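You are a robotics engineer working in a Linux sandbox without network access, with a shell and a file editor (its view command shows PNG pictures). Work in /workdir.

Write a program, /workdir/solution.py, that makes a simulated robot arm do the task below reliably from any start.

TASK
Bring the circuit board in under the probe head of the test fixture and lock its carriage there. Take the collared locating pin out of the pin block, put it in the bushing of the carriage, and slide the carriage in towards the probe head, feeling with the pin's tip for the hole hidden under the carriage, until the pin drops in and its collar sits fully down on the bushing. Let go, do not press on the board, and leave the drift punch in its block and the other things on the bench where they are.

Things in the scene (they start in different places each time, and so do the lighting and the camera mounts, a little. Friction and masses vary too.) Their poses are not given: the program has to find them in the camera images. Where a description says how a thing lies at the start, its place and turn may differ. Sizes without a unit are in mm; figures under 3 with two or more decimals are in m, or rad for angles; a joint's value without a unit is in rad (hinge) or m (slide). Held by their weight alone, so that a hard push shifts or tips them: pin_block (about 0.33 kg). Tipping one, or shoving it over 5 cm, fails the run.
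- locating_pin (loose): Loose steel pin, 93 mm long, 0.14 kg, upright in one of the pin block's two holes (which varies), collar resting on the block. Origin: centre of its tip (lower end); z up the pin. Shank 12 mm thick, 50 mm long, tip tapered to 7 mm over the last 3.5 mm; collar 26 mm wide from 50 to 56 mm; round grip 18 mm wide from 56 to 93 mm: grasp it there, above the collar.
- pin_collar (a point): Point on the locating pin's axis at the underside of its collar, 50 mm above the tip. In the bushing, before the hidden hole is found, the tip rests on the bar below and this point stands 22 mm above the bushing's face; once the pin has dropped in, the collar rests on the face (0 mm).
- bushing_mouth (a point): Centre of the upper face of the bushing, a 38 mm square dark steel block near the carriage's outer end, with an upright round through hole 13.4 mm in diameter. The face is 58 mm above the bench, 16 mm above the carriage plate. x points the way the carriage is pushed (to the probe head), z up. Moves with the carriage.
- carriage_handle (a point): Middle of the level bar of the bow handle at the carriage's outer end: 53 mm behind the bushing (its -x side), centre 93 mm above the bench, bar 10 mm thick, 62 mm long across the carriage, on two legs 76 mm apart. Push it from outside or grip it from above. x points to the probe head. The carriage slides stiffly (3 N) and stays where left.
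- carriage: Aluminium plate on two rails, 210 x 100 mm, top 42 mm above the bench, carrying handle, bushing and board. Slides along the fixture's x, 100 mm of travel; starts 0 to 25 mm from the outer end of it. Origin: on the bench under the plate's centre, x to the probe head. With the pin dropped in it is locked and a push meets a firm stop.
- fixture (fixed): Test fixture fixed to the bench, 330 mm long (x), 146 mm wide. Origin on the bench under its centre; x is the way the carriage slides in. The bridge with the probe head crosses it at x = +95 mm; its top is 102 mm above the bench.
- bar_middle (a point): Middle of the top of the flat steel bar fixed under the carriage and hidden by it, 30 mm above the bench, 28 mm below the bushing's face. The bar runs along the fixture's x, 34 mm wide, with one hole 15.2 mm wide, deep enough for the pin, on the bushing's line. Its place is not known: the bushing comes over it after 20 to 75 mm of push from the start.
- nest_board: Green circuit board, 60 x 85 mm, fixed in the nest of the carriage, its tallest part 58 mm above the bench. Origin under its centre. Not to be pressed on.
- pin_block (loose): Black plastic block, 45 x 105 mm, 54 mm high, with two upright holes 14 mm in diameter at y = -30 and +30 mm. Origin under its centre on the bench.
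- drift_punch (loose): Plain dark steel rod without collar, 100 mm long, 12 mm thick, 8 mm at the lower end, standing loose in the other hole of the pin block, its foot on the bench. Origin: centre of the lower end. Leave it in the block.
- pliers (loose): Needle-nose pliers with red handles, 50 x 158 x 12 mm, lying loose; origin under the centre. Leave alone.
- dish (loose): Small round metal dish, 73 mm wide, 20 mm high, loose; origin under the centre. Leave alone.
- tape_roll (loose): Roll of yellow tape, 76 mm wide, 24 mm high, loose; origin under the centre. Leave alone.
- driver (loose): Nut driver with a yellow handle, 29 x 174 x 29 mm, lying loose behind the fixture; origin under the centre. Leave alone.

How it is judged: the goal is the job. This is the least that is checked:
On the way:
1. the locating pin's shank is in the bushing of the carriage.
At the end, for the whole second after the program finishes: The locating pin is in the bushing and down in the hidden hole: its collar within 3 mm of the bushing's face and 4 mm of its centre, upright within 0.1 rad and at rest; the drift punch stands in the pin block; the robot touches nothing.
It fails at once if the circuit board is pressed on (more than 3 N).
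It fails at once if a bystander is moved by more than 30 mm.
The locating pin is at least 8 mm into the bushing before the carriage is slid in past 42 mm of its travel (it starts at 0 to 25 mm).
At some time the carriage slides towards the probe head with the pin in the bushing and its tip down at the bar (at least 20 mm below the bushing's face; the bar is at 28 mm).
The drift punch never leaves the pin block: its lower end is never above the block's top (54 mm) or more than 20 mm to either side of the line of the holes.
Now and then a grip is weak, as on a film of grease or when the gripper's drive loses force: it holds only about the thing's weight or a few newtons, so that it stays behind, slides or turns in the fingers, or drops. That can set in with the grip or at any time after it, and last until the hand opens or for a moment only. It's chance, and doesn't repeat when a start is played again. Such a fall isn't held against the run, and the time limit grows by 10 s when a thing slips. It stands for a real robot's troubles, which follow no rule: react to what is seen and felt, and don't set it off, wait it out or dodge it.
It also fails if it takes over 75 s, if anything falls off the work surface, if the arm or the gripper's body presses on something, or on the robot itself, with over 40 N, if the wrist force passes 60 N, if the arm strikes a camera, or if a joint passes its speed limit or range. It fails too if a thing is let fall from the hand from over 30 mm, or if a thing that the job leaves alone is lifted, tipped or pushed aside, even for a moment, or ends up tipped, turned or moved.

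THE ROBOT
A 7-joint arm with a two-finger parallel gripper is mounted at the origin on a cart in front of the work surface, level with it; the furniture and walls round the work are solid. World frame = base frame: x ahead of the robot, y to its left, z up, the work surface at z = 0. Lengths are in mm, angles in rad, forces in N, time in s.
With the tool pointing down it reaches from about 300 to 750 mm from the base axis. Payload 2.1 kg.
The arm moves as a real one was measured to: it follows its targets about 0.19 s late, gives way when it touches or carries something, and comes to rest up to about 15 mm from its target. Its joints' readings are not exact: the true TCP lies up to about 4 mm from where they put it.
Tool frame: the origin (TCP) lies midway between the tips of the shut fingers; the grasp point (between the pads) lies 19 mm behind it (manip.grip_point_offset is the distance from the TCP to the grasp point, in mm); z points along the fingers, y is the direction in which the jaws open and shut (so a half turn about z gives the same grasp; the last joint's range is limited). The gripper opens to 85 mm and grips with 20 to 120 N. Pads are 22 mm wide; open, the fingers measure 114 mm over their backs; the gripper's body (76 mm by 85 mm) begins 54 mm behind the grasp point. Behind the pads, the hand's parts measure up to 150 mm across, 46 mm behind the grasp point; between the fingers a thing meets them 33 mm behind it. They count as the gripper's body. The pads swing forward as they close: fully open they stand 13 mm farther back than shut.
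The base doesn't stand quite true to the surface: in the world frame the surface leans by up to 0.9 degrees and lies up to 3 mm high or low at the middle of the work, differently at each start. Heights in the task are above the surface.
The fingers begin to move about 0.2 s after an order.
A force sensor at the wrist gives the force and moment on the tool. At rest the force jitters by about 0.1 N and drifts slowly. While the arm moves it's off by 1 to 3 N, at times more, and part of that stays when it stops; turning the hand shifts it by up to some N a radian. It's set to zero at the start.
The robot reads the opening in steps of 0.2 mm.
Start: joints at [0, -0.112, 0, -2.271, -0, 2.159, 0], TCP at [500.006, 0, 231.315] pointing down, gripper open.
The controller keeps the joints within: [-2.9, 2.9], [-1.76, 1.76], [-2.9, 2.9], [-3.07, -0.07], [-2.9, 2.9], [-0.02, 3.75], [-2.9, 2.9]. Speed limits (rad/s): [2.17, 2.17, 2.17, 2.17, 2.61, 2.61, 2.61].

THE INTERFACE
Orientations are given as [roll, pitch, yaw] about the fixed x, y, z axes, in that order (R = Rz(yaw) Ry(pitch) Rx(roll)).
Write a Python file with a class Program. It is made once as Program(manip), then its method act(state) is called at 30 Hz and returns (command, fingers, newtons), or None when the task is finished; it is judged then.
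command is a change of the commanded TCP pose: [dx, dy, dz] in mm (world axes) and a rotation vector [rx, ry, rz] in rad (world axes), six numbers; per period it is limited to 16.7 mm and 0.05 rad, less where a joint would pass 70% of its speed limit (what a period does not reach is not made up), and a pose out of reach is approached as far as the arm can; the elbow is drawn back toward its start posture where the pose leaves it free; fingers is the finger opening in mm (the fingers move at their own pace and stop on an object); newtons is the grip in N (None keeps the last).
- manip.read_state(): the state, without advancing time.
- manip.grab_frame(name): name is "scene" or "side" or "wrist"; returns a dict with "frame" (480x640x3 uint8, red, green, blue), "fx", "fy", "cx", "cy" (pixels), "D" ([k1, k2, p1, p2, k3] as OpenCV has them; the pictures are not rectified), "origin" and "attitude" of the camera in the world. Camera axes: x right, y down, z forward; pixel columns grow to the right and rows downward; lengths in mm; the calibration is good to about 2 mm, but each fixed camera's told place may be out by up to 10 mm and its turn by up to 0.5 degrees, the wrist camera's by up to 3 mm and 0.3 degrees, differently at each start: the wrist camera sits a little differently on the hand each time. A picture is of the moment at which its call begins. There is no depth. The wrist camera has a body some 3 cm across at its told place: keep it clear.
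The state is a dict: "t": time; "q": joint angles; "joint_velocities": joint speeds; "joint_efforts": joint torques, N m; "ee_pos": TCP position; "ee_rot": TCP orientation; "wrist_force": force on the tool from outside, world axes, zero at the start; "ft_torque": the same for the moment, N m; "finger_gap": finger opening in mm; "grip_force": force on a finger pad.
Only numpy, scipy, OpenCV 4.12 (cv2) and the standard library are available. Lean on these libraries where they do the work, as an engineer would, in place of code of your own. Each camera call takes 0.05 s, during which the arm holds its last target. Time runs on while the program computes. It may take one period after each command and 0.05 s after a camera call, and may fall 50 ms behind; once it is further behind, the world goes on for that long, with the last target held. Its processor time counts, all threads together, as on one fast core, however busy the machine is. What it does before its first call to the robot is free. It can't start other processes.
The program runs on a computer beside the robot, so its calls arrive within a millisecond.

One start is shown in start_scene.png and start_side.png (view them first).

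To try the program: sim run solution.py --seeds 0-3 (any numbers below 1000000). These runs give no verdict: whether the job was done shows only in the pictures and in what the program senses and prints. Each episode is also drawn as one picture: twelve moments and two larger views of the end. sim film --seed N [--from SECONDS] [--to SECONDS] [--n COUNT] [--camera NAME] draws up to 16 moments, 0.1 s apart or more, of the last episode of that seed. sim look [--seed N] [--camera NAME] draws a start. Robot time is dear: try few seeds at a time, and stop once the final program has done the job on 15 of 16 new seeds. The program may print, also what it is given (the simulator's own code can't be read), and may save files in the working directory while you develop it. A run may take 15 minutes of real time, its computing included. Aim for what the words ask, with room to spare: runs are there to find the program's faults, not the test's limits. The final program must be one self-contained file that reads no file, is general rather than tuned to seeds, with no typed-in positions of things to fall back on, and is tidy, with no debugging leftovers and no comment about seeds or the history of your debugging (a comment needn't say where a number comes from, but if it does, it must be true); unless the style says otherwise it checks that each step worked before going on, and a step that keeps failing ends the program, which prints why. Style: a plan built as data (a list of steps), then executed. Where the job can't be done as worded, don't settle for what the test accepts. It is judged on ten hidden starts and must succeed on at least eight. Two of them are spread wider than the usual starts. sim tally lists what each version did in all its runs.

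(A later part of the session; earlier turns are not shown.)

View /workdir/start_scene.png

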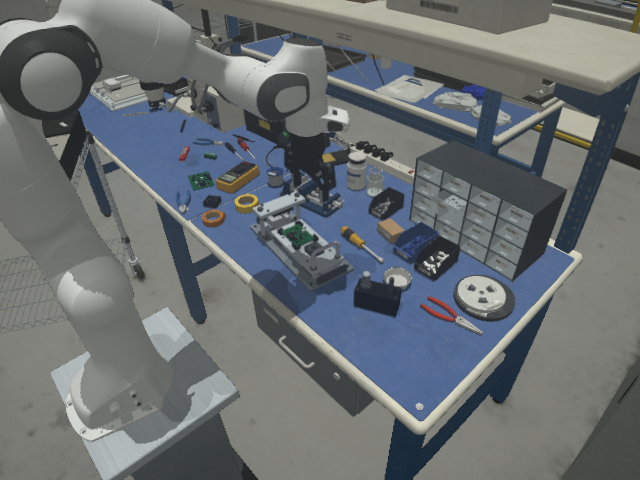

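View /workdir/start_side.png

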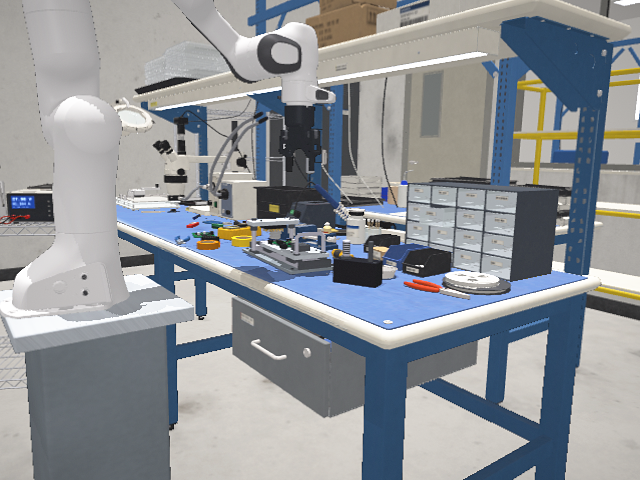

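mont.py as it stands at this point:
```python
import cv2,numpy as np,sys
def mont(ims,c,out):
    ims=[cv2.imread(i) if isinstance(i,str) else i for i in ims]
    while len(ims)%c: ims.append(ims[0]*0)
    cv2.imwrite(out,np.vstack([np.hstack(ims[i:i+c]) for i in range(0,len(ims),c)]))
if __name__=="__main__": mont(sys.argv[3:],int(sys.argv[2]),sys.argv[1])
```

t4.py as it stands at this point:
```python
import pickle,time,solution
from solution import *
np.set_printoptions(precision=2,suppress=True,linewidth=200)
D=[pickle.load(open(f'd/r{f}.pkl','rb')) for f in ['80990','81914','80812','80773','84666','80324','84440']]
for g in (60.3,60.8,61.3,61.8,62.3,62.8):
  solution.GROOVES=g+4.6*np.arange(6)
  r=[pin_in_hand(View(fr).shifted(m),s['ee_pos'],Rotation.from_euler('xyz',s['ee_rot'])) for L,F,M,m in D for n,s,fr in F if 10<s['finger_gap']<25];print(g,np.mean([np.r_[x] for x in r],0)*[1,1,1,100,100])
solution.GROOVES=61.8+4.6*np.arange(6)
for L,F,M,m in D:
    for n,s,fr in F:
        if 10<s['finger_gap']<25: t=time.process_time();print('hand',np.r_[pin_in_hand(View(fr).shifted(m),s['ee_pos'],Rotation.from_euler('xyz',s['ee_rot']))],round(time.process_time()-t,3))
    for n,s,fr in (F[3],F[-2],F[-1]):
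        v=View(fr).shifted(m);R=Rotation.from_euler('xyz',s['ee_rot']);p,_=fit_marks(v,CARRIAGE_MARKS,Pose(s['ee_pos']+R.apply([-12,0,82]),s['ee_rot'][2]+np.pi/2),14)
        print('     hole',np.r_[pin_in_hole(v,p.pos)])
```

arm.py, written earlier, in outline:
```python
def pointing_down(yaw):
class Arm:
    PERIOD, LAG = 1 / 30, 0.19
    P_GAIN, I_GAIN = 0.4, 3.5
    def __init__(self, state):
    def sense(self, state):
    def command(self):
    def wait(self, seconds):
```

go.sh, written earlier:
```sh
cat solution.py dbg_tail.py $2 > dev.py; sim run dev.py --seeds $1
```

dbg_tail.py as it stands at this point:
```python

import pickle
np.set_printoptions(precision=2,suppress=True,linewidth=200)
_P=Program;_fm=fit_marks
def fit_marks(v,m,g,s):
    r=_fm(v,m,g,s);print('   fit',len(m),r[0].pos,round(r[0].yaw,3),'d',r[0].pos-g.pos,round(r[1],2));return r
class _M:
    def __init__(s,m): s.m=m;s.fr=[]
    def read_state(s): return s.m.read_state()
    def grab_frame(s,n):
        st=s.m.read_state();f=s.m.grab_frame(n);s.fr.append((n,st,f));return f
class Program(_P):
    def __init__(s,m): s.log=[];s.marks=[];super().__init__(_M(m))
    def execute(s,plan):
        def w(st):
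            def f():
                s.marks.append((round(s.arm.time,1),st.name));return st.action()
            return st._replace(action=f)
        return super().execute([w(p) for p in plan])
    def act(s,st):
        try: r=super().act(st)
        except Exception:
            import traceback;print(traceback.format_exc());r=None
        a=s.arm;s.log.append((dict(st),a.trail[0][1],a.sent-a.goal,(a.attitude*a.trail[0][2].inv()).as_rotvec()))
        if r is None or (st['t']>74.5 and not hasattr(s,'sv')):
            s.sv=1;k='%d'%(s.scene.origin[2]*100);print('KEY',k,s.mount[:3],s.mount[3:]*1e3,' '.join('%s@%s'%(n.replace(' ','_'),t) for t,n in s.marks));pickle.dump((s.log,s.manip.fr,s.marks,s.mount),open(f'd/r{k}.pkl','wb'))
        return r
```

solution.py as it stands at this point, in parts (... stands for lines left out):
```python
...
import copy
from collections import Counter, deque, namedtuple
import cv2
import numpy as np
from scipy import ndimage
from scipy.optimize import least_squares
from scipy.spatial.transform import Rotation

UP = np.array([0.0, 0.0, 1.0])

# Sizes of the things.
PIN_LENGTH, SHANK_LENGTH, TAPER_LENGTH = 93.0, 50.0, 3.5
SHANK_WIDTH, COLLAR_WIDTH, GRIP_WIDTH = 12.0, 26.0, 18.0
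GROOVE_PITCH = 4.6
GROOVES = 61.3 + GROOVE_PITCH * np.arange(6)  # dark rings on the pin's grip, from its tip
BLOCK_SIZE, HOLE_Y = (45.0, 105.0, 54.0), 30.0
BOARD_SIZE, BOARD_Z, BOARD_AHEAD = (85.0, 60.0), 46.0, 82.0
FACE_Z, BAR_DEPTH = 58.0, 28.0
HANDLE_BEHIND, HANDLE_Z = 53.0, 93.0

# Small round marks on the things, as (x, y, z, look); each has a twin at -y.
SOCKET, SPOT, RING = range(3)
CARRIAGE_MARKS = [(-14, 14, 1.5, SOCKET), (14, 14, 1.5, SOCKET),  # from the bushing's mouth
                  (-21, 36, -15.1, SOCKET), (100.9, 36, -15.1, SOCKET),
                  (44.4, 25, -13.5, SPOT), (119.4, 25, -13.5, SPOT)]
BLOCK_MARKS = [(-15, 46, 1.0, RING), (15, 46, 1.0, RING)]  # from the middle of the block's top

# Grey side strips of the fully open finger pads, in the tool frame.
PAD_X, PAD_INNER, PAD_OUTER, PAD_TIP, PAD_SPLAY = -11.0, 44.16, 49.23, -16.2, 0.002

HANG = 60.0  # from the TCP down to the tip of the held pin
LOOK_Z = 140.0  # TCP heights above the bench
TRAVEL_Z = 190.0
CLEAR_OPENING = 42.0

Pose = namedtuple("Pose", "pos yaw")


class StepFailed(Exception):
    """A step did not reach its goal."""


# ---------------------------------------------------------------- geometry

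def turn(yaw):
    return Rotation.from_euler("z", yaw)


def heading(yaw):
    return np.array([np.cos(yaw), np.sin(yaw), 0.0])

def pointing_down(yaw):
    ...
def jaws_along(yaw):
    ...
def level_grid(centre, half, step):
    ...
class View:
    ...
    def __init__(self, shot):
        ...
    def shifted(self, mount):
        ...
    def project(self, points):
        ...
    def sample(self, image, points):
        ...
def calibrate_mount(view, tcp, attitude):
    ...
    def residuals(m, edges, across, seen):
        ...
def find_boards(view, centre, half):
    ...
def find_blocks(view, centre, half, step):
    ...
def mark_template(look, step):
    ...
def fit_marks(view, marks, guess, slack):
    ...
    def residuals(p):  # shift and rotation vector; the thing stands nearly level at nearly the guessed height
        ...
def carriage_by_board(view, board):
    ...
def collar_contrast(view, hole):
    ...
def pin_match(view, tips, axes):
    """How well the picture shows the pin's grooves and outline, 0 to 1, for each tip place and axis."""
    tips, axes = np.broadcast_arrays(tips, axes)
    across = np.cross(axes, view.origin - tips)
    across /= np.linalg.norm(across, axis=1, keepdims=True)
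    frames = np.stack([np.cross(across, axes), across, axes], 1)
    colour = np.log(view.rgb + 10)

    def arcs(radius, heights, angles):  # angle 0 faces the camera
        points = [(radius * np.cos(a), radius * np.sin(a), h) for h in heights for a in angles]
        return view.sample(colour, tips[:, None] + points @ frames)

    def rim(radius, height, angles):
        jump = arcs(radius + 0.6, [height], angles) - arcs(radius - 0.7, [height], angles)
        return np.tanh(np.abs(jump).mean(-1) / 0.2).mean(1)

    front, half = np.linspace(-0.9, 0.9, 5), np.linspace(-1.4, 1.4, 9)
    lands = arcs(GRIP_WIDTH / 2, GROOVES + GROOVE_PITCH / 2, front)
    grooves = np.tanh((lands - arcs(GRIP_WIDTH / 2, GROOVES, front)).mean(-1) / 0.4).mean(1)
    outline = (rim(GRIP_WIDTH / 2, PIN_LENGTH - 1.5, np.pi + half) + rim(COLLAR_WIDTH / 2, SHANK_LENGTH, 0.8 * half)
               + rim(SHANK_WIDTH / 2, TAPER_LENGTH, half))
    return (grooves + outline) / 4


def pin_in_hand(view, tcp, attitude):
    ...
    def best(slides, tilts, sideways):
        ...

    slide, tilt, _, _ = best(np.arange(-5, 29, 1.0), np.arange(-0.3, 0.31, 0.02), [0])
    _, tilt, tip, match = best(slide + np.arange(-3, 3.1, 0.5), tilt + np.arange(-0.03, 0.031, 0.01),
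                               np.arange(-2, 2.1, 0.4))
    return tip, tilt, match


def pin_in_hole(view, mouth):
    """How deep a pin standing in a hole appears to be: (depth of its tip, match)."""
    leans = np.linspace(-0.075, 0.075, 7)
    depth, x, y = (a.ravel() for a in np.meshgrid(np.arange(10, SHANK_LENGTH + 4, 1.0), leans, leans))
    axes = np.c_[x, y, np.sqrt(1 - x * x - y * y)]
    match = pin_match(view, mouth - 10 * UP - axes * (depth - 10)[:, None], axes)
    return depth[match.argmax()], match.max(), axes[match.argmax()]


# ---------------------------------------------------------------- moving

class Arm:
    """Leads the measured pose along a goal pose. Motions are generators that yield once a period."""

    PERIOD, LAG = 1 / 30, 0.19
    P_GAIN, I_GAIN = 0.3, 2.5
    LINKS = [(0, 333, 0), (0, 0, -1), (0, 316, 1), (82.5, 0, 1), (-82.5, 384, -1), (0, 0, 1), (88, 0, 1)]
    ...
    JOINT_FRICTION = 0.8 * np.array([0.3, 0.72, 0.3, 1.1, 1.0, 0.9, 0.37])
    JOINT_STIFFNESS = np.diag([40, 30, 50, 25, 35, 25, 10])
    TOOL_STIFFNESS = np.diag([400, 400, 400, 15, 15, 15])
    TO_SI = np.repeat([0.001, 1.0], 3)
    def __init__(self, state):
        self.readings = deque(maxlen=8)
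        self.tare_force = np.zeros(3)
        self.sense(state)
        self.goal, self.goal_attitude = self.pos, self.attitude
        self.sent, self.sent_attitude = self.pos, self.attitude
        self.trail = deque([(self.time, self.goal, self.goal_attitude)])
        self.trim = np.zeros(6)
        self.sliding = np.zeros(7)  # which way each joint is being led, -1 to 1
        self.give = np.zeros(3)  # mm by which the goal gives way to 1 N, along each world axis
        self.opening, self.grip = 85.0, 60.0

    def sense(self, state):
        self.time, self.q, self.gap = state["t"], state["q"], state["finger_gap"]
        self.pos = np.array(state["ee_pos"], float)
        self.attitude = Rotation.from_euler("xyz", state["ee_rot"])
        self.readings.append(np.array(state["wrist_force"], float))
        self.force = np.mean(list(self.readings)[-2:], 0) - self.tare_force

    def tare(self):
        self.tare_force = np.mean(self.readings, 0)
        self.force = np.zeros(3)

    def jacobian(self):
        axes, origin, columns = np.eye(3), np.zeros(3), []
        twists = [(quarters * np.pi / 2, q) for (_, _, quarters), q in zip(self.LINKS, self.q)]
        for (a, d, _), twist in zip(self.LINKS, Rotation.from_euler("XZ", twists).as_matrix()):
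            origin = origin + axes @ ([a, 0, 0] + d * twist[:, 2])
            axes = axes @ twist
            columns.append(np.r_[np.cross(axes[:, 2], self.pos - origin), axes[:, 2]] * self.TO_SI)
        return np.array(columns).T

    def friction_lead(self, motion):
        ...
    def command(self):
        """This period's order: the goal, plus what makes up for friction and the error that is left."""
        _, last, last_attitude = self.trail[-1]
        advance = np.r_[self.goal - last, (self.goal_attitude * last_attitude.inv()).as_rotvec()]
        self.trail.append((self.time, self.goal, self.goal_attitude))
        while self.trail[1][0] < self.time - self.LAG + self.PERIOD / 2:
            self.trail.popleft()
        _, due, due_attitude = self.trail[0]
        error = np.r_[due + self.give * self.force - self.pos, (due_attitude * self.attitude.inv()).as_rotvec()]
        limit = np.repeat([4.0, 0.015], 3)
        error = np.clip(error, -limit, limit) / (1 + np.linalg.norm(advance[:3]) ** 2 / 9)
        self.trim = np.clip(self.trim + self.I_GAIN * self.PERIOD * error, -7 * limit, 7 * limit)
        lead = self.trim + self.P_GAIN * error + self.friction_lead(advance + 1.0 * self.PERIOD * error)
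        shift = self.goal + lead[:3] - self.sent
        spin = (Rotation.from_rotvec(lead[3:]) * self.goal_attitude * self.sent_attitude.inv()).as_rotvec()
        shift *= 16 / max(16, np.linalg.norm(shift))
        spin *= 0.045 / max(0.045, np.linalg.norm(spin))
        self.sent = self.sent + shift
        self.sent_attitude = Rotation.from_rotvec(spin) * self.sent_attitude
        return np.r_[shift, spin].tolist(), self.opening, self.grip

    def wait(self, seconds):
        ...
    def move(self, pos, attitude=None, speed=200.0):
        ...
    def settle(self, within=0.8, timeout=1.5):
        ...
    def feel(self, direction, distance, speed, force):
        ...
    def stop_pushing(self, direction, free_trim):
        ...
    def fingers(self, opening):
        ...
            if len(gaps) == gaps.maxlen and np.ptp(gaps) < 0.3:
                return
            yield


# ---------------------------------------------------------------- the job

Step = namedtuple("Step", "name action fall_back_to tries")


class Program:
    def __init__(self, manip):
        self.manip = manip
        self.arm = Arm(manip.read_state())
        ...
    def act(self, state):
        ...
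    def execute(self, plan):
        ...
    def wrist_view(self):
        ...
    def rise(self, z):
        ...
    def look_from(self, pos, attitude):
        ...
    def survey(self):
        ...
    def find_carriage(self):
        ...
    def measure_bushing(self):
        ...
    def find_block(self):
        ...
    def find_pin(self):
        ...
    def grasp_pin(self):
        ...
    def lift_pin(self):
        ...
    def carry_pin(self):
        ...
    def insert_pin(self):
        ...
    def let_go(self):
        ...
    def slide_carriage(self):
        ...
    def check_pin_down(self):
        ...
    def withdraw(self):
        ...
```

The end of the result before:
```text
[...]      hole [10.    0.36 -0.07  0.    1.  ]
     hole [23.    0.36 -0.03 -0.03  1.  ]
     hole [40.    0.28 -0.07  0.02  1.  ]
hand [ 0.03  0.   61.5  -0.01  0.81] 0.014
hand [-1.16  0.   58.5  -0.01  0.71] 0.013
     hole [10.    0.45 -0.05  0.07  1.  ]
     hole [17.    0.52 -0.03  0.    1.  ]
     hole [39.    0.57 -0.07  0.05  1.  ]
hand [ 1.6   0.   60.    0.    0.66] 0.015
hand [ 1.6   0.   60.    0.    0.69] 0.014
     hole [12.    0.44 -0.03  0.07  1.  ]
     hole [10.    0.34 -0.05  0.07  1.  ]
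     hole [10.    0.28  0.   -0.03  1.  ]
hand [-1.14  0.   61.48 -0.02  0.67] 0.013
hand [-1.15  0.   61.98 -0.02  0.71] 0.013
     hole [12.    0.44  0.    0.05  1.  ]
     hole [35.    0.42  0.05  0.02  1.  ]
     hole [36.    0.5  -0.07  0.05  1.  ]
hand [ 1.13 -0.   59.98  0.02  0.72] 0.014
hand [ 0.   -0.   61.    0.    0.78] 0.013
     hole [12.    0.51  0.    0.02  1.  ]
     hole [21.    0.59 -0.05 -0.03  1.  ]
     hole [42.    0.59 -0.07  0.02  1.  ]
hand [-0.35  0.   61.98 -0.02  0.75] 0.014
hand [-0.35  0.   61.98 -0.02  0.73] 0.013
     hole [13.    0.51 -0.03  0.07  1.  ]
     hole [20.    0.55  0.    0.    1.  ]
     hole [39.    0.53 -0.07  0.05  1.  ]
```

```bash
cd /workdir; cat > t5.py <<'E'
import pickle,time,solution,sys
from solution import *
from mont import *
np.set_printoptions(precision=2,suppress=True,linewidth=200)
ims=[]
for f in sys.argv[1:]:
    L,F,M,m=pickle.load(open(f'd/r{f}.pkl','rb'))
    for n,s,fr in [x for x in F if 10<x[1]['finger_gap']<25][-(1 if len(sys.argv)>4 else 9):]:
        v=View(fr).shifted(m);R=Rotation.from_euler('xyz',s['ee_rot']);tip,tilt,sc=pin_in_hand(v,s['ee_pos'],R);print(tip,tilt,sc)
        im=cv2.resize(fr['frame'][200:420,290:440,::-1],None,fx=3,fy=3,interpolation=cv2.INTER_CUBIC);im=cv2.convertScaleAbs(im,alpha=1.4)
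        ax=np.array([-np.sin(tilt),0,-np.cos(tilt)]);u=np.cross(ax,[0,1,0]);a=np.linspace(0,6.28,30)[:,None]
        for r,h,c in((9,91.5,(0,0,255)),(13,50,(0,255,0)),(6,3.5,(255,0,0)),(9,GROOVES[-1],(0,255,255))):
            for p in (v.project(s['ee_pos']+R.apply(tip+h*ax+r*(np.cos(a)*u+np.sin(a)*[0,1,0])))-[290,200])*3+1: cv2.circle(im,tuple(p.round().astype(int).tolist()),1,c,-1)
        ims.append(im)
mont(ims,4,'b.png')
E
python3 t5.py 80990 81914 80812 80773 84666 80324 84440
```

View /workdir/b.png

```text
[-0.35  0.   58.  ] -0.009999999999999731 0.7085334333419799
[-1.49  0.   56.49] -0.019999999999999733 0.6546345949172974
[-1.55  0.   57.5 ] -0.009999999999999731 0.7202359329223633
[ 0.8  0.  58. ] 2.983724378680108e-16 0.6673124919891358
[-1.53  0.   60.48] -0.019999999999999733 0.6984378099441528
[ 0.4  0.  61.5] 2.8449465006019636e-16 0.7839686545372009
[-1.15  0.   58.  ] -0.009999999999999731 0.745298353099823
```

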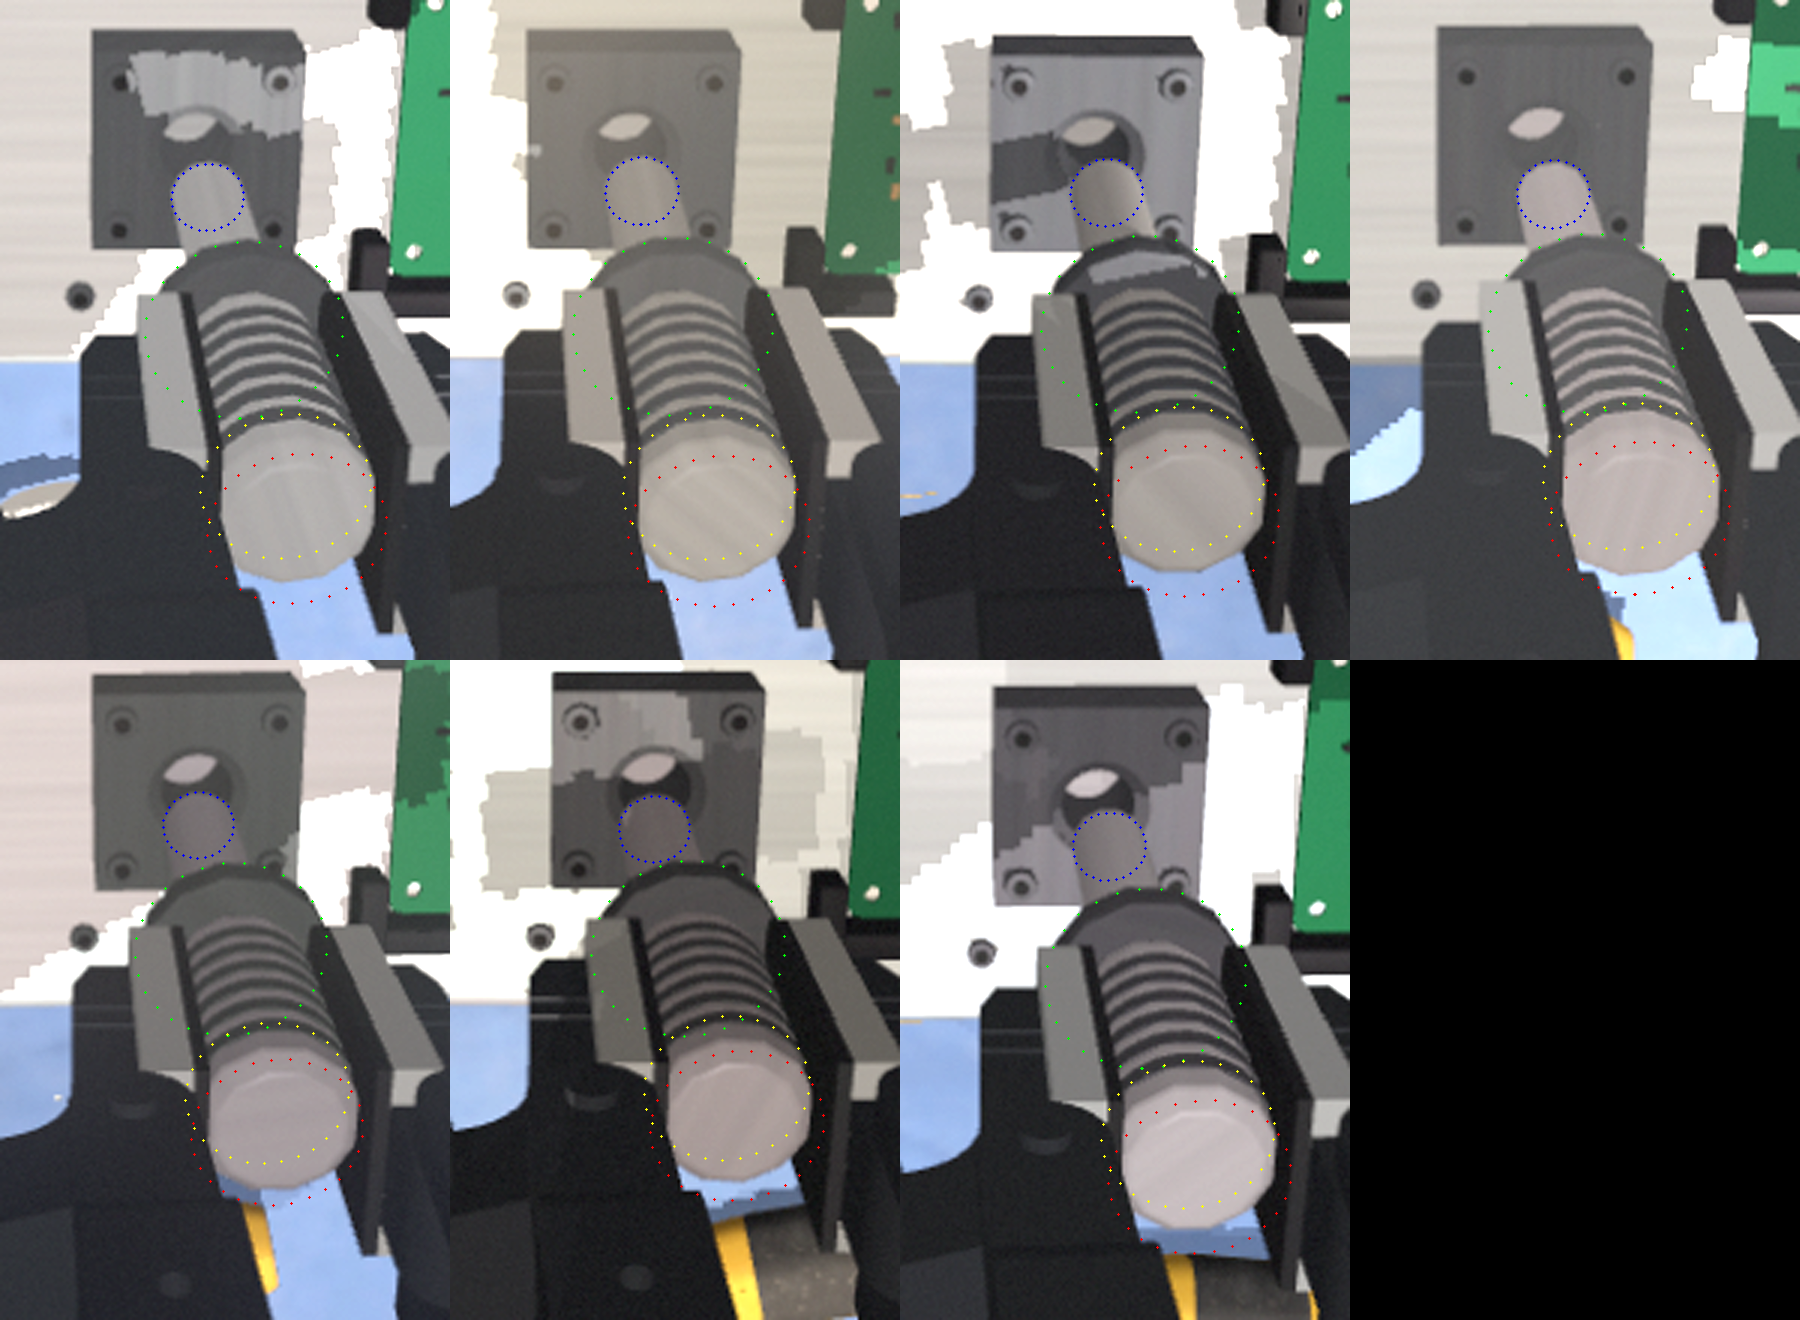

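```bash
cd /workdir; python3 - <<'E'
s=open('solution.py').read()
a=s.index('def pin_in_hole');b=s.index('# ---------------------------------------------------------------- moving')
s=s[:a]+s[b:]
s=s.replace('arcs(GRIP_WIDTH / 2','arcs(GRIP_RADIUS').replace('rim(GRIP_WIDTH / 2, PIN_LENGTH - 1.5','rim(GRIP_RADIUS, PIN_LENGTH - CH').replace('GROOVE_PITCH = 4.6','GRIP_RADIUS=8.1;CH=1\nGROOVE_PITCH = 4.6')
open('solution.py','w').write(s)
E
cat > t4.py <<'E'
import pickle,time,solution,itertools
from solution import *
np.set_printoptions(precision=2,suppress=True,linewidth=200)
D=[pickle.load(open(f'd/r{f}.pkl','rb')) for f in ['80990','81914','80812','80773','84666','80324','84440']]
V=[(View(fr).shifted(m),s['ee_pos'],Rotation.from_euler('xyz',s['ee_rot'])) for L,F,M,m in D for n,s,fr in F if 10<s['finger_gap']<25]
true=np.repeat([58.9,58.9,59.5,58.4,59.5,62.6,60.1],2);out=[]
for g,p,r_,ch in itertools.product((59,59.5,60,60.5,61),(4.6,4.7),(8,8.2),(.5,1,1.5)):
  solution.GROOVES=g+p*np.arange(6);solution.GRIP_RADIUS=r_;solution.CH=ch
  r=np.array([np.r_[pin_in_hand(*v)] for v in V])*[1,1,1,100,100];r[:,2]-=true;out.append((r[:,4].mean(),g,p,r_,ch,r.mean(0),r.std(0)))
for o in sorted(out,key=lambda o:-o[0])[:8]:print(*o)
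E
python3 t4.py
```

```text
81.0556569651195 60.5 4.7 8 1.5 [-0.03  0.    0.44 -0.07 81.06] [0.86 0.   0.56 0.96 3.9 ]
80.84170868601117 61 4.7 8.2 1.5 [-0.03  0.    0.4   0.   80.84] [0.89 0.   0.66 1.07 3.89]
80.80060474191394 61 4.6 8 1.5 [-0.09  0.    0.4   0.   80.8 ] [0.98 0.   0.66 1.07 4.08]
80.7058383492061 60.5 4.6 8 1.5 [-0.13  0.    0.48 -0.36 80.71] [0.9  0.   0.27 0.89 3.76]
80.64478202138628 61 4.7 8 1 [ 0.16  0.    0.72  0.29 80.64] [1.03 0.   0.25 1.1  4.11]
80.61296421051023 61 4.7 8 1.5 [-0.06  0.    0.33  0.21 80.61] [0.93 0.   0.5  1.01 4.22]
80.45366607597896 61 4.6 8.2 1.5 [-0.02  0.    0.58 -0.21 80.45] [0.86 0.   0.53 0.77 3.93]
80.36316118308477 61 4.6 8 1 [ 0.17  0.    0.9   0.07 80.36] [1.06 0.   0.36 1.1  4.04]
```

```bash
cd /workdir; python3 - <<'E'
s=open('solution.py').read()
def rep(a,b):
    global s
    assert a in s,a
    s=s.replace(a,b)
rep('GRIP_RADIUS=8.1;CH=1\n','');rep('PIN_LENGTH - CH','PIN_LENGTH - 1.5');rep('61.3 + G','60.5 + G')
rep('SHANK_WIDTH, COLLAR_WIDTH, GRIP_WIDTH = 12.0, 26.0, 18.0','SHANK_RADIUS, COLLAR_RADIUS, GRIP_RADIUS = 6.0, 13.0, 8.0  # as they show in the pictures')
rep('COLLAR_WIDTH / 2','COLLAR_RADIUS');rep('SHANK_WIDTH / 2','SHANK_RADIUS')
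rep('CLEAR_OPENING = 42.0\n','''CLEAR_OPENING = 40.0  # clear of the pin, and of the punch and the handle beside it
HELD_GAP = (14.0, 19.5)  # finger readings that mean the pin's grip is between the pads
FINGER_BACK = 16.5  # from the TCP to the handle's axis when the shut fingers push on it
FINGER_END = 1.4  # how far below the TCP the shut fingers meet a level face
''')
rep('''    """A step did not reach its goal."""
''','''    """A step did not reach its goal."""


class PinLost(StepFailed):
    """The pin is not where the step needs it."""
''')
rep('''        self.give = np.zeros(3)  # mm by which the goal gives way to 1 N, along each world axis
''','''        self.give = np.zeros((3, 3))  # mm by which the goal gives way to 1 N
''')
rep('''state["q"], state["finger_gap"]
''','''state["q"], state["finger_gap"]
        self.pad_force = state["grip_force"]
''')
rep('self.give * self.force','self.give @ self.force');rep('advance + 1.0 * self.PERIOD','advance + self.PERIOD')
rep('''    def jacobian(self):''','''    def give_across(self, direction, give=0.6):
        """Give way to forces at right angles to direction."""
        self.give = give * (np.eye(3) - np.outer(direction, direction))

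    def stiffen(self):
        self.give = np.zeros((3, 3))

    def jacobian(self):''')
rep('''    LINKS = [''','''    # Modified Denavit-Hartenberg a, d and alpha (in quarter turns).
    LINKS = [''')
s=s[:s.index('Step = namedtuple')]+'''Step = namedtuple("Step", "name action on_failure on_pin_lost tries")


class Program:
    def __init__(self, manip):
        self.manip = manip
        self.arm = Arm(manip.read_state())
        self.home = self.arm.pos
        self.mount = np.zeros(6)  # correction to the wrist camera's told pose
        self.scene = None
        self.bushing = None  # pose of the bushing's mouth
        self.block = None  # pose of the pin block's top
        self.hole = None  # mouth of the block's hole that the pin stands in
        self.tip, self.tilt = None, None  # how the pin sits in the hand
        plan = [
            Step("survey", self.survey, "survey", None, 3),
            Step("find carriage", self.find_carriage, "survey", None, 3),
            Step("measure bushing", self.measure_bushing, "find carriage", None, 3),
            Step("find block", self.find_block, "survey", None, 2),
            Step("find pin", self.find_pin, "find pin", None, 3),
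            Step("grasp pin", self.grasp_pin, "find pin", None, 3),
            Step("lift pin", self.lift_pin, "find pin", "find pin", 5),
            Step("carry pin", self.carry_pin, "carry pin", "find pin", 3),
            Step("insert pin", self.insert_pin, "insert pin", "check pin is down", 4),
            Step("let go", self.let_go, "let go", None, 2),
            Step("slide carriage", self.slide_carriage, "slide carriage", None, 3),
            Step("check pin is down", self.check_pin_down, "slide carriage", "find pin", 4),
            Step("withdraw", self.withdraw, "withdraw", None, 2),
        ]
        self.running = self.execute(plan)

    def act(self, state):
        self.arm.sense(state)
        finished = next(self.running, True)
        return None if finished else self.arm.command()

    def execute(self, plan):
        names = [step.name for step in plan]
        failures = Counter()
        index = 0
        while index < len(plan):
            step = plan[index]
            self.arm.stiffen()
            try:
                yield from step.action()
                index += 1
            except StepFailed as failure:
                failures[step.name] += 1
                print(f"{self.arm.time:.1f} s: '{step.name}' failed: {failure}")
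                if failures[step.name] >= step.tries:
                    print(f"Giving up: '{step.name}' keeps failing.")
                    return
                index = names.index(step.on_pin_lost if isinstance(failure, PinLost) else step.on_failure)
        print(f"{self.arm.time:.1f} s: done, the carriage is locked.")

    # Helpers of the steps.

    def wrist_view(self):
        self.arm.sense(self.manip.read_state())
        return View(self.manip.grab_frame("wrist")).shifted(self.mount)

    def rise(self, z):
        if self.arm.goal[2] < z - 3:
            yield from self.arm.move(np.r_[self.arm.goal[:2], z], speed=110)

    def look_down(self, place, z, aside, yaw):
        """Take a wrist picture with the open hand above place, moved aside away from its camera."""
        arm = self.arm
        if arm.opening < CLEAR_OPENING and arm.gap > 5:
            yield from arm.fingers(CLEAR_OPENING)
        yield from self.rise(min(z, LOOK_Z))
        arm.opening = 85.0
        attitude = jaws_along(yaw)
        spot = (place + attitude.apply([aside, 0, 0]))[:2]
        spot *= min(1, max(REACH, np.linalg.norm(place[:2])) / np.linalg.norm(spot))
        yield from arm.move(np.r_[spot, z], attitude)
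        yield from arm.wait(0.4)
        return self.wrist_view()

    def look_at_block(self, rough):
        """Measure the block near a rough pose; False if it is not there."""
        for aside in (50, 0):
            view = yield from self.look_down(rough.pos, TRAVEL_Z - 25, aside, self.bushing.yaw)
            for guess in find_blocks(view, rough.pos, 130, 2.0)[:1] + [rough]:
                pose, share = fit_marks(view, BLOCK_MARKS, guess, 20)
                if share > 0.7 and abs(pose.pos[2] - BLOCK_SIZE[2]) < 15:
                    self.block = pose
                    return True
        return False

    def holds_pin(self):
        return HELD_GAP[0] < self.arm.gap < HELD_GAP[1]

    def grip_is_weak(self):
        return self.arm.pad_force < 0.6 * self.arm.grip

    def with_pin(self, motion, until=lambda: False):
        """Run a motion that needs the pin in the hand; True if until cut it short."""
        for _ in motion:
            if not self.holds_pin():
                raise PinLost("the pin slipped out of the fingers")
            if until():
                return True
            yield
        return False

    def measure_held_pin(self):
        """Update how the pin sits in the hand if the picture shows it well, and return the picture."""
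        view = self.wrist_view()
        tip, tilt, match = pin_in_hand(view, self.arm.pos, self.arm.attitude)
        if match > 0.55:  # the pads were lined up with the pin, so discount what may be the fit's own scatter
            self.tip = tip - [np.clip(tip[0], -1, 1), 0, 0]
            self.tilt = tilt - np.clip(tilt, -0.02, 0.02)
        return view

    def tip_over_bushing(self, height):
        """TCP position and attitude that stand the held pin upright with its tip above the bushing."""
        attitude = jaws_along(self.bushing.yaw) * Rotation.from_euler("y", -self.tilt)
        return self.bushing.pos + height * UP - attitude.apply(self.tip), attitude

    def set_pin_back(self):
        arm = self.arm
        yield from arm.feel(-UP, arm.goal[2] - self.hole[2] - (HANG - SHANK_LENGTH), 35, 4)
        raise StepFailed("the grip on the pin gave way, so it was set back")

    # The steps.

    def survey(self):
        if self.scene is not None:  # a repeat: try with something else behind the fingers
            yield from self.look_down(self.home - [0, 60, 0], self.home[2], 0, np.pi / 2)
        self.scene = View(self.manip.grab_frame("scene"))
        self.mount = np.zeros(6)
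        self.mount = calibrate_mount(self.wrist_view(), self.arm.pos, self.arm.attitude)

    def find_carriage(self):
        for place in [None] + find_boards(self.scene, self.home, 400)[:2]:
            if place is None:
                view = self.wrist_view()
            else:
                view = yield from self.look_down(place.pos, TRAVEL_Z, 20, place.yaw)
            for board in find_boards(view, self.arm.pos, 300):
                found = carriage_by_board(view, board)
                if found:
                    self.bushing = found
                    return
        raise StepFailed("no carriage with a green board is in sight")

    def measure_bushing(self):
        """Measure the bushing from about where the hand will work, so that the arm's errors cancel."""
        for aside in (12, 45):
            z = self.bushing.pos[2] + LOOK_Z - FACE_Z
            view = yield from self.look_down(self.bushing.pos, z, aside, self.bushing.yaw)
            pose, share = fit_marks(view, CARRIAGE_MARKS, self.bushing, 14)
            if share > 0.45:
                self.bushing = pose
                return
        raise StepFailed("the bushing is not where it was expected")

    def find_block(self):
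        for rough in find_blocks(self.scene, self.home, 560, 4.0)[:3]:
            if (yield from self.look_at_block(rough)):
                return
        raise StepFailed("the pin block is not in sight")

    def find_pin(self):
        if self.hole is not None and not (yield from self.look_at_block(self.block)):
            raise StepFailed("the pin block is no longer in sight")
        view = self.wrist_view()
        sides = np.array([[0, -HOLE_Y, 0], [0, HOLE_Y, 0]])
        holes = self.block.pos + turn(self.block.yaw).apply(sides)
        which = np.argmax([collar_contrast(view, hole) for hole in holes])
        close = yield from self.look_down(holes[which], holes[which, 2] + 62, 8, self.bushing.yaw)
        pose, share = fit_marks(close, BLOCK_MARKS, self.block, 6)
        if share > 0.7:
            self.block = pose
        self.hole = self.block.pos + turn(self.block.yaw).apply(sides[which])
        if max(collar_contrast(v, self.hole) for v in (view, close)) < 1.25:
            raise StepFailed("the pin is not in the block")

    def grasp_pin(self):
        arm = self.arm
        arm.opening = CLEAR_OPENING
        yield from arm.move(self.hole + 56 * UP, speed=40)
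        yield from arm.wait(0.2)
        arm.tare()
        for _ in arm.move(self.hole + (HANG - SHANK_LENGTH) * UP, speed=45):
            if arm.force[2] > 5:
                raise StepFailed("the fingers met something on the way down")
            yield
        yield from arm.settle()
        arm.tare()
        arm.give_across(UP)
        yield from arm.fingers(24.0)
        yield from arm.fingers(0.0)
        if not self.holds_pin():
            raise StepFailed(f"the fingers stopped at {arm.gap:.1f} mm, not on the pin's grip")
        self.tip, self.tilt = np.array([0, 0, HANG]), 0.0

    def lift_pin(self):
        arm = self.arm
        arm.give_across(UP)
        if (yield from self.with_pin(arm.move(arm.goal + 44 * UP, speed=35), self.grip_is_weak)):
            yield from self.set_pin_back()
        self.measure_held_pin()
        if self.tip[2] > HANG + 8:
            yield from self.set_pin_back()
        yield from self.with_pin(self.rise(TRAVEL_Z))

    def carry_pin(self):
        self.measure_held_pin()
        pos, attitude = self.tip_over_bushing(TRAVEL_Z - HANG - FACE_Z)
        if pos[2] > self.arm.goal[2] + 12:  # the pin has slid down
            yield from self.with_pin(self.rise(pos[2]))
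        yield from self.with_pin(self.arm.move(pos, attitude, speed=230))

    def insert_pin(self):
        arm = self.arm
        hover = 12.0
        self.measure_held_pin()
        arm.tare()
        yield from self.with_pin(arm.move(*self.tip_over_bushing(hover), speed=70), lambda: arm.force[2] > 6)
        pose, share = fit_marks(self.measure_held_pin(), CARRIAGE_MARKS, self.bushing, 8)
        if share > 0.55:
            self.bushing = pose
        yield from self.with_pin(arm.move(*self.tip_over_bushing(hover), speed=50))
        yield from self.with_pin(arm.settle(2.0, 1.0))
        arm.tare()
        arm.give_across(UP)
        for force in (5, 10):
            yield from self.with_pin(arm.feel(-UP, arm.goal[2] - self.bushing.pos[2] - (HANG - BAR_DEPTH - 5), 18, force))
            self.measure_held_pin()
            depth = self.bushing.pos[2] - (arm.pos + arm.attitude.apply(self.tip))[2]
            if depth > BAR_DEPTH - 4:
                print(f"{arm.time:.1f} s: the pin is {depth:.1f} mm into the bushing")
                return
        raise StepFailed(f"the pin stopped {depth:.1f} mm into the bushing")

    def let_go(self):
        arm = self.arm
        arm.give_across(UP)
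        yield from arm.fingers(CLEAR_OPENING)
        if arm.gap < CLEAR_OPENING - 6:
            raise StepFailed("the fingers did not open")
        yield from self.rise(self.bushing.pos[2] + LOOK_Z - FACE_Z)

    def slide_carriage(self):
        """Push the handle from outside with the shut fingers until the carriage meets a firm stop."""
        arm = self.arm
        yield from self.measure_bushing()
        ahead = heading(self.bushing.yaw)
        contact = self.bushing.pos - (HANDLE_BEHIND + FINGER_BACK) * ahead + (HANDLE_Z - FACE_Z - 16) * UP
        start = contact - 12 * ahead
        arm.opening = 0.0
        yield from arm.move(np.r_[start[:2], arm.goal[2]], speed=110)
        arm.tare()
        for _ in arm.move(start, speed=70):
            if arm.force[2] > 5:
                raise StepFailed("the fingers met something behind the handle")
            yield
        yield from arm.settle(2.0)
        arm.tare()
        arm.give_across(ahead)
        stopped = yield from arm.feel(ahead, 12 + TRAVEL + 5, 20, 12)
        pushed = max((arm.pos - contact) @ ahead, 0.0)
        self.bushing = Pose(self.bushing.pos + pushed * ahead, self.bushing.yaw)
        yield from arm.move(arm.goal - 8 * ahead, speed=40)
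        yield from arm.wait(0.2)
        if not stopped:
            raise StepFailed("the carriage met no stop")
        print(f"{arm.time:.1f} s: firm stop after {pushed:.1f} mm")

    def check_pin_down(self):
        """Touch the pin's top with the shut fingers, which also presses home a pin that is caught."""
        arm = self.arm
        yield from self.measure_bushing()
        seated = self.bushing.pos + (PIN_LENGTH - SHANK_LENGTH + FINGER_END) * UP
        arm.opening = 0.0
        yield from arm.move(seated + 30 * UP, speed=30)
        yield from arm.fingers(0.0)
        yield from arm.settle(2.0)
        arm.tare()
        arm.give_across(UP)
        touched = yield from arm.feel(-UP, 38, 18, 7)
        proud = arm.pos[2] - seated[2]
        yield from self.rise(seated[2] + 38)
        if not touched:
            raise PinLost("the pin is not in the bushing")
        if abs(proud) > 2.0:
            raise StepFailed(f"the collar is {proud:.1f} mm above the bushing")
        print(f"{arm.time:.1f} s: the pin's top is {proud:+.1f} mm from its seated height")

    def withdraw(self):
        yield from self.rise(TRAVEL_Z)
        yield from self.arm.settle(3.0)
'''
rep('FACE_Z, BAR_DEPTH = 58.0, 28.0','FACE_Z, BAR_DEPTH, TRAVEL = 58.0, 28.0, 100.0')
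rep('LOOK_Z = 140.0','REACH = 740.0\nLOOK_Z = 140.0')
s=s.replace('TRAVEL_Z','CARRY_Z')
open('solution.py','w').write(s)
d=open('dbg_tail.py').read()
d=d.replace("print('   fit',len(m),r[0].pos,round(r[0].yaw,3),'d',r[0].pos-g.pos,round(r[1],2))","_N.append('f%d:%.2f'%(len(m),r[1]))")
d=d.replace("class _M:",'''_N=[];_ph=pin_in_hand;_cc=collar_contrast
def pin_in_hand(*a):
    r=_ph(*a);_N.append('h(%.1f %.1f %.2f %.2f)'%(r[0][0],r[0][2],r[1],r[2]));return r
def collar_contrast(*a):
    r=_cc(*a);_N.append('c%.2f'%r);return r
class _M:''').replace("s.sv=1;","s.sv=1;print(*_N);w=[round(l[0]['t'],1) for l in s.log if 14<l[0]['finger_gap']<19.5 and l[0]['grip_force']<40];len(w)>4 and print('WEAK',w[0],w[-1],len(w));")
open('dbg_tail.py','w').write(d)
E
cat > hook_face.py <<'E'
_Q=Program
class Program(_Q):
    def find_block(s):
        a=s.arm;yield from a.fingers(0.)
        for _ in range(2):
            yield from a.move(s.bushing.pos+15*UP+a.attitude.apply([0,0,0]),speed=60);yield from a.settle();a.tare()
            yield from a.feel(-UP,22,18,7);print('bare face touch',a.pos-s.bushing.pos)
        yield from s.rise(LOOK_Z)
        yield from super().find_block()
E
sh go.sh 7 hook_face.py; sh go.sh 8-15
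```

```text
seed 7: ran (48.79 s, 0.23 s of it while the program computed)
  peaks (forces smoothed over 0.04 s; joint_speed as a share of its limit): {'wrist_N': 12.42, 'joint_speed': 0.21}
  printed:
    bare face touch [-0.06 -0.06 -0.38]
    bare face touch [-0.72 -0.62 -0.43]
    28.1 s: the pin is 28.6 mm into the bushing
    39.6 s: firm stop after 65.9 mm
    46.0 s: the pin's top is -0.1 mm from its seated height
    47.5 s: done, the carriage is locked.
    f6:1.00 f6:0.33 f6:1.00 f2:1.00 c1.68 c0.99 f2:0.75 c1.68 c1.92 h(0.8 59.5 0.01 0.85) h(0.4 60.0 0.00 0.82) h(1.2 61.5 0.01 0.87) h(0.4 61.5 0.00 0.87) f6:1.00 h(1.2 61.5 0.01 0.59) f6:0.92 f6:0.75
    WEAK 2.2 42.3 7
    KEY 79608 [-0.49  0.19  1.83] [ 0.32 -1.76  3.47] survey@0.0 find_carriage@0.1 measure_bushing@0.2 find_block@1.5 find_pin@13.2 grasp_pin@14.4 lift_pin@19.0 carry_pin@21.8 insert_pin@23.6 let_go@28.1 slide_carriage@29.5 check_pin_is_down@39.6 withdraw@46.0
seed 7 drawn, picture: /workdir/pics/film_27_7.png
1 run
seed 8: ran (39.98 s, 0.23 s of it while the program computed)
  peaks (forces smoothed over 0.04 s; joint_speed as a share of its limit): {'wrist_N': 12.39, 'joint_speed': 0.21}
  printed:
    20.5 s: the pin is 27.6 mm into the bushing
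    30.8 s: firm stop after 37.5 mm
    37.2 s: the pin's top is +0.5 mm from its seated height
    38.7 s: done, the carriage is locked.
    f6:1.00 f6:0.25 f6:1.00 f2:0.00 f2:0.00 f2:0.75 c0.99 c2.07 f2:0.00 c2.07 c2.16 h(0.0 59.5 0.00 0.87) h(-1.1 60.0 -0.02 0.84) h(0.0 59.5 0.00 0.78) h(0.0 61.0 -0.01 0.86) f6:1.00 h(0.0 59.5 0.00 0.62) f6:0.92 f6:0.92
    KEY 83397 [-0.51 -0.57  1.62] [-1.04 -1.74 -3.41] survey@0.0 find_carriage@0.1 measure_bushing@0.2 find_block@1.6 find_pin@5.4 grasp_pin@6.5 lift_pin@11.2 carry_pin@13.9 insert_pin@15.9 let_go@20.5 slide_carriage@21.9 check_pin_is_down@30.8 withdraw@37.2
seed 9: ran (45.37 s, 0.2 s of it while the program computed)
  peaks (forces smoothed over 0.04 s; joint_speed as a share of its limit): {'wrist_N': 12.41, 'joint_speed': 0.31}
  printed:
    24.8 s: the pin is 28.7 mm into the bushing
    36.0 s: firm stop after 57.4 mm
    42.6 s: the pin's top is +0.1 mm from its seated height
    44.1 s: done, the carriage is locked.
    f6:1.00 f6:0.33 f6:1.00 f2:0.00 f2:0.00 f2:0.00 f2:0.00 f2:1.00 c1.40 c0.99 f2:1.00 c1.39 c1.43 h(-1.1 60.0 -0.02 0.83) h(-1.1 60.0 -0.02 0.78) h(-0.8 59.5 -0.01 0.77) h(-1.1 60.0 -0.02 0.71) f6:0.92 h(-0.4 60.0 -0.01 0.54) f6:0.92 f6:0.75
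    KEY 82015 [-2.99 -0.39  2.21] [-5.   -0.08 -2.02] survey@0.0 find_carriage@0.1 measure_bushing@0.2 find_block@1.6 find_pin@9.3 grasp_pin@10.6 lift_pin@15.2 carry_pin@17.9 insert_pin@20.4 let_go@24.8 slide_carriage@26.2 check_pin_is_down@36.0 withdraw@42.6
seed 10: ran (38.14 s, 0.24 s of it while the program computed)
  peaks (forces smoothed over 0.04 s; joint_speed as a share of its limit): {'wrist_N': 12.44, 'joint_speed': 0.22}
  printed:
    19.0 s: the pin is 28.2 mm into the bushing
    29.0 s: firm stop after 38.8 mm
    35.4 s: the pin's top is +0.2 mm from its seated height
    36.8 s: done, the carriage is locked.
    f6:1.00 f6:0.33 f6:1.00 f2:1.00 c1.79 c0.98 f2:0.75 c1.78 c2.26 h(-0.8 58.5 -0.01 0.82) h(-1.1 59.0 -0.02 0.74) h(-0.8 58.5 -0.01 0.82) h(-0.8 58.5 -0.01 0.80) f6:1.00 h(-0.4 59.0 -0.01 0.58) f6:0.92 f6:0.92
    KEY 81458 [-0.01 -1.06 -0.72] [-2.13  1.33  0.77] survey@0.0 find_carriage@0.1 measure_bushing@0.2 find_block@1.6 find_pin@3.9 grasp_pin@5.2 lift_pin@9.8 carry_pin@12.6 insert_pin@14.4 let_go@19.0 slide_carriage@20.3 check_pin_is_down@29.0 withdraw@35.4
seed 11: ran (38.58 s, 0.21 s of it while the program computed)
  peaks (forces smoothed over 0.04 s; joint_speed as a share of its limit): {'wrist_N': 12.17, 'joint_speed': 0.2}
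  printed:
    17.5 s: the pin is 27.9 mm into the bushing
    29.3 s: firm stop after 71.8 mm
    35.8 s: the pin's top is +0.0 mm from its seated height
    37.3 s: done, the carriage is locked.
    f6:1.00 f6:0.33 f6:1.00 f2:0.75 c0.99 c2.18 f2:0.75 c2.17 c2.21 h(-0.0 60.5 0.01 0.77) h(0.4 62.5 0.00 0.81) h(-0.0 60.5 0.01 0.75) h(0.0 62.0 0.00 0.78) f6:0.92 h(0.7 60.5 0.02 0.63) f6:0.92 f6:0.75
    KEY 82751 [-2.19 -1.62 -0.36] [-0.91 -3.04 -2.82] survey@0.0 find_carriage@0.1 measure_bushing@0.2 find_block@1.6 find_pin@3.5 grasp_pin@4.7 lift_pin@8.9 carry_pin@11.7 insert_pin@12.8 let_go@17.5 slide_carriage@18.9 check_pin_is_down@29.3 withdraw@35.8
seed 12: ran (39.51 s, 0.24 s of it while the program computed)
  peaks (forces smoothed over 0.04 s; joint_speed as a share of its limit): {'wrist_N': 12.75, 'joint_speed': 0.38}
  printed:
    20.1 s: the pin is 28.6 mm into the bushing
    30.3 s: firm stop after 46.0 mm
    36.7 s: the pin's top is -0.2 mm from its seated height
    38.2 s: done, the carriage is locked.
    f6:1.00 f6:0.25 f6:1.00 f2:0.75 c1.00 c2.10 f2:0.00 c2.10 c1.95 h(-0.4 60.0 0.01 0.80) h(-0.0 60.5 0.01 0.81) h(-0.0 60.5 0.01 0.87) h(0.0 62.0 0.00 0.82) f6:0.92 h(-0.0 60.5 0.01 0.60) f6:0.92 f6:0.92
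    KEY 82456 [-1.87  0.83  3.26] [-0.53  1.97 -2.06] survey@0.0 find_carriage@0.1 measure_bushing@0.2 find_block@1.6 find_pin@4.5 grasp_pin@5.7 lift_pin@10.3 carry_pin@13.0 insert_pin@15.0 let_go@20.1 slide_carriage@21.4 check_pin_is_down@30.3 withdraw@36.7
seed 13: ran (47.82 s, 0.2 s of it while the program computed)
  peaks (forces smoothed over 0.04 s; joint_speed as a share of its limit): {'wrist_N': 12.4, 'joint_speed': 0.27}
  printed:
    9.8 s: 'lift pin' failed: the grip on the pin gave way, so it was set back
    26.8 s: the pin is 29.4 mm into the bushing
    38.6 s: firm stop after 74.0 mm
    45.0 s: the pin's top is -0.0 mm from its seated height
    46.5 s: done, the carriage is locked.
    f6:1.00 f6:0.42 f6:1.00 f2:0.75 c0.99 c1.59 f2:0.75 c1.60 c1.66 f2:0.75 c0.99 c1.58 f2:0.75 c1.56 c1.34 h(-1.5 59.5 -0.02 0.79) h(-0.7 61.0 -0.02 0.82) h(-0.7 61.0 -0.02 0.79) h(-0.4 60.5 -0.01 0.84) f6:1.00 h(-1.5 59.5 -0.02 0.53) f6:0.92 f6:0.75
    WEAK 9.3 41.3 22
    KEY 81534 [-3.01 -0.59  2.59] [-4.77 -1.7  -2.  ] survey@0.0 find_carriage@0.1 measure_bushing@0.2 find_block@1.6 find_pin@3.6 grasp_pin@4.9 lift_pin@9.2 find_pin@9.8 grasp_pin@13.8 lift_pin@18.2 carry_pin@20.9 insert_pin@22.2 let_go@26.8 slide_carriage@28.2 check_pin_is_down@38.6 withdraw@45.0
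seed 14: ran (38.5 s, 0.2 s of it while the program computed)
  peaks (forces smoothed over 0.04 s; joint_speed as a share of its limit): {'wrist_N': 12.44, 'joint_speed': 0.31}
  printed:
    18.5 s: the pin is 29.4 mm into the bushing
    29.2 s: firm stop after 48.4 mm
    35.7 s: the pin's top is -0.0 mm from its seated height
    37.2 s: done, the carriage is locked.
    f6:1.00 f6:0.33 f6:1.00 f2:1.00 c0.99 c1.50 f2:0.75 c1.49 c1.75 h(0.8 61.5 0.01 0.83) h(0.4 60.5 0.01 0.80) h(0.4 62.0 0.00 0.78) h(0.4 62.0 0.00 0.78) f6:1.00 h(0.4 62.0 0.00 0.52) f6:0.92 f6:0.75
    KEY 80846 [-2.58 -1.43  1.29] [-4.4   0.8  -0.84] survey@0.0 find_carriage@0.1 measure_bushing@0.2 find_block@1.5 find_pin@3.9 grasp_pin@5.1 lift_pin@9.8 carry_pin@12.5 insert_pin@14.0 let_go@18.5 slide_carriage@19.9 check_pin_is_down@29.2 withdraw@35.7
seed 15: ran (48.68 s, 0.2 s of it while the program computed)
  peaks (forces smoothed over 0.04 s; joint_speed as a share of its limit): {'wrist_N': 12.49, 'joint_speed': 0.24}
  printed:
    11.3 s: 'lift pin' failed: the grip on the pin gave way, so it was set back
    30.2 s: the pin is 29.4 mm into the bushing
    39.4 s: firm stop after 37.4 mm
    45.9 s: the pin's top is -0.1 mm from its seated height
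    47.4 s: done, the carriage is locked.
    f6:1.00 f6:0.42 f6:1.00 f2:0.00 f2:0.00 f2:0.75 c0.96 c1.56 f2:0.75 c1.56 c1.49 f2:0.00 f2:0.00 f2:0.75 c0.95 c1.53 f2:0.75 c1.52 c1.48 h(-1.2 61.5 -0.01 0.72) h(-0.4 61.5 0.00 0.81) h(-0.4 61.5 0.00 0.75) h(-0.8 61.0 0.00 0.73) f6:1.00 h(-3.1 60.5 -0.03 0.56) f6:0.92 f6:0.92
    WEAK 11.3 42.2 10
    KEY 79357 [0.68 0.5  3.23] [ 0.47  1.48 -1.06] survey@0.0 find_carriage@0.1 measure_bushing@0.2 find_block@1.5 find_pin@5.4 grasp_pin@6.5 lift_pin@11.2 find_pin@11.3 grasp_pin@16.2 lift_pin@20.9 carry_pin@23.6 insert_pin@25.6 let_go@30.2 slide_carriage@31.6 check_pin_is_down@39.4 withdraw@45.9
seed 8 drawn, picture: /workdir/pics/film_35_8.png
seed 9 drawn, picture: /workdir/pics/film_35_9.png
seed 10 drawn, picture: /workdir/pics/film_35_10.png
seed 11 drawn, picture: /workdir/pics/film_35_11.png
seed 12 drawn, picture: /workdir/pics/film_35_12.png
seed 13 drawn, picture: /workdir/pics/film_35_13.png
seed 14 drawn, picture: /workdir/pics/film_35_14.png
seed 15 drawn, picture: /workdir/pics/film_35_15.png
8 run
```

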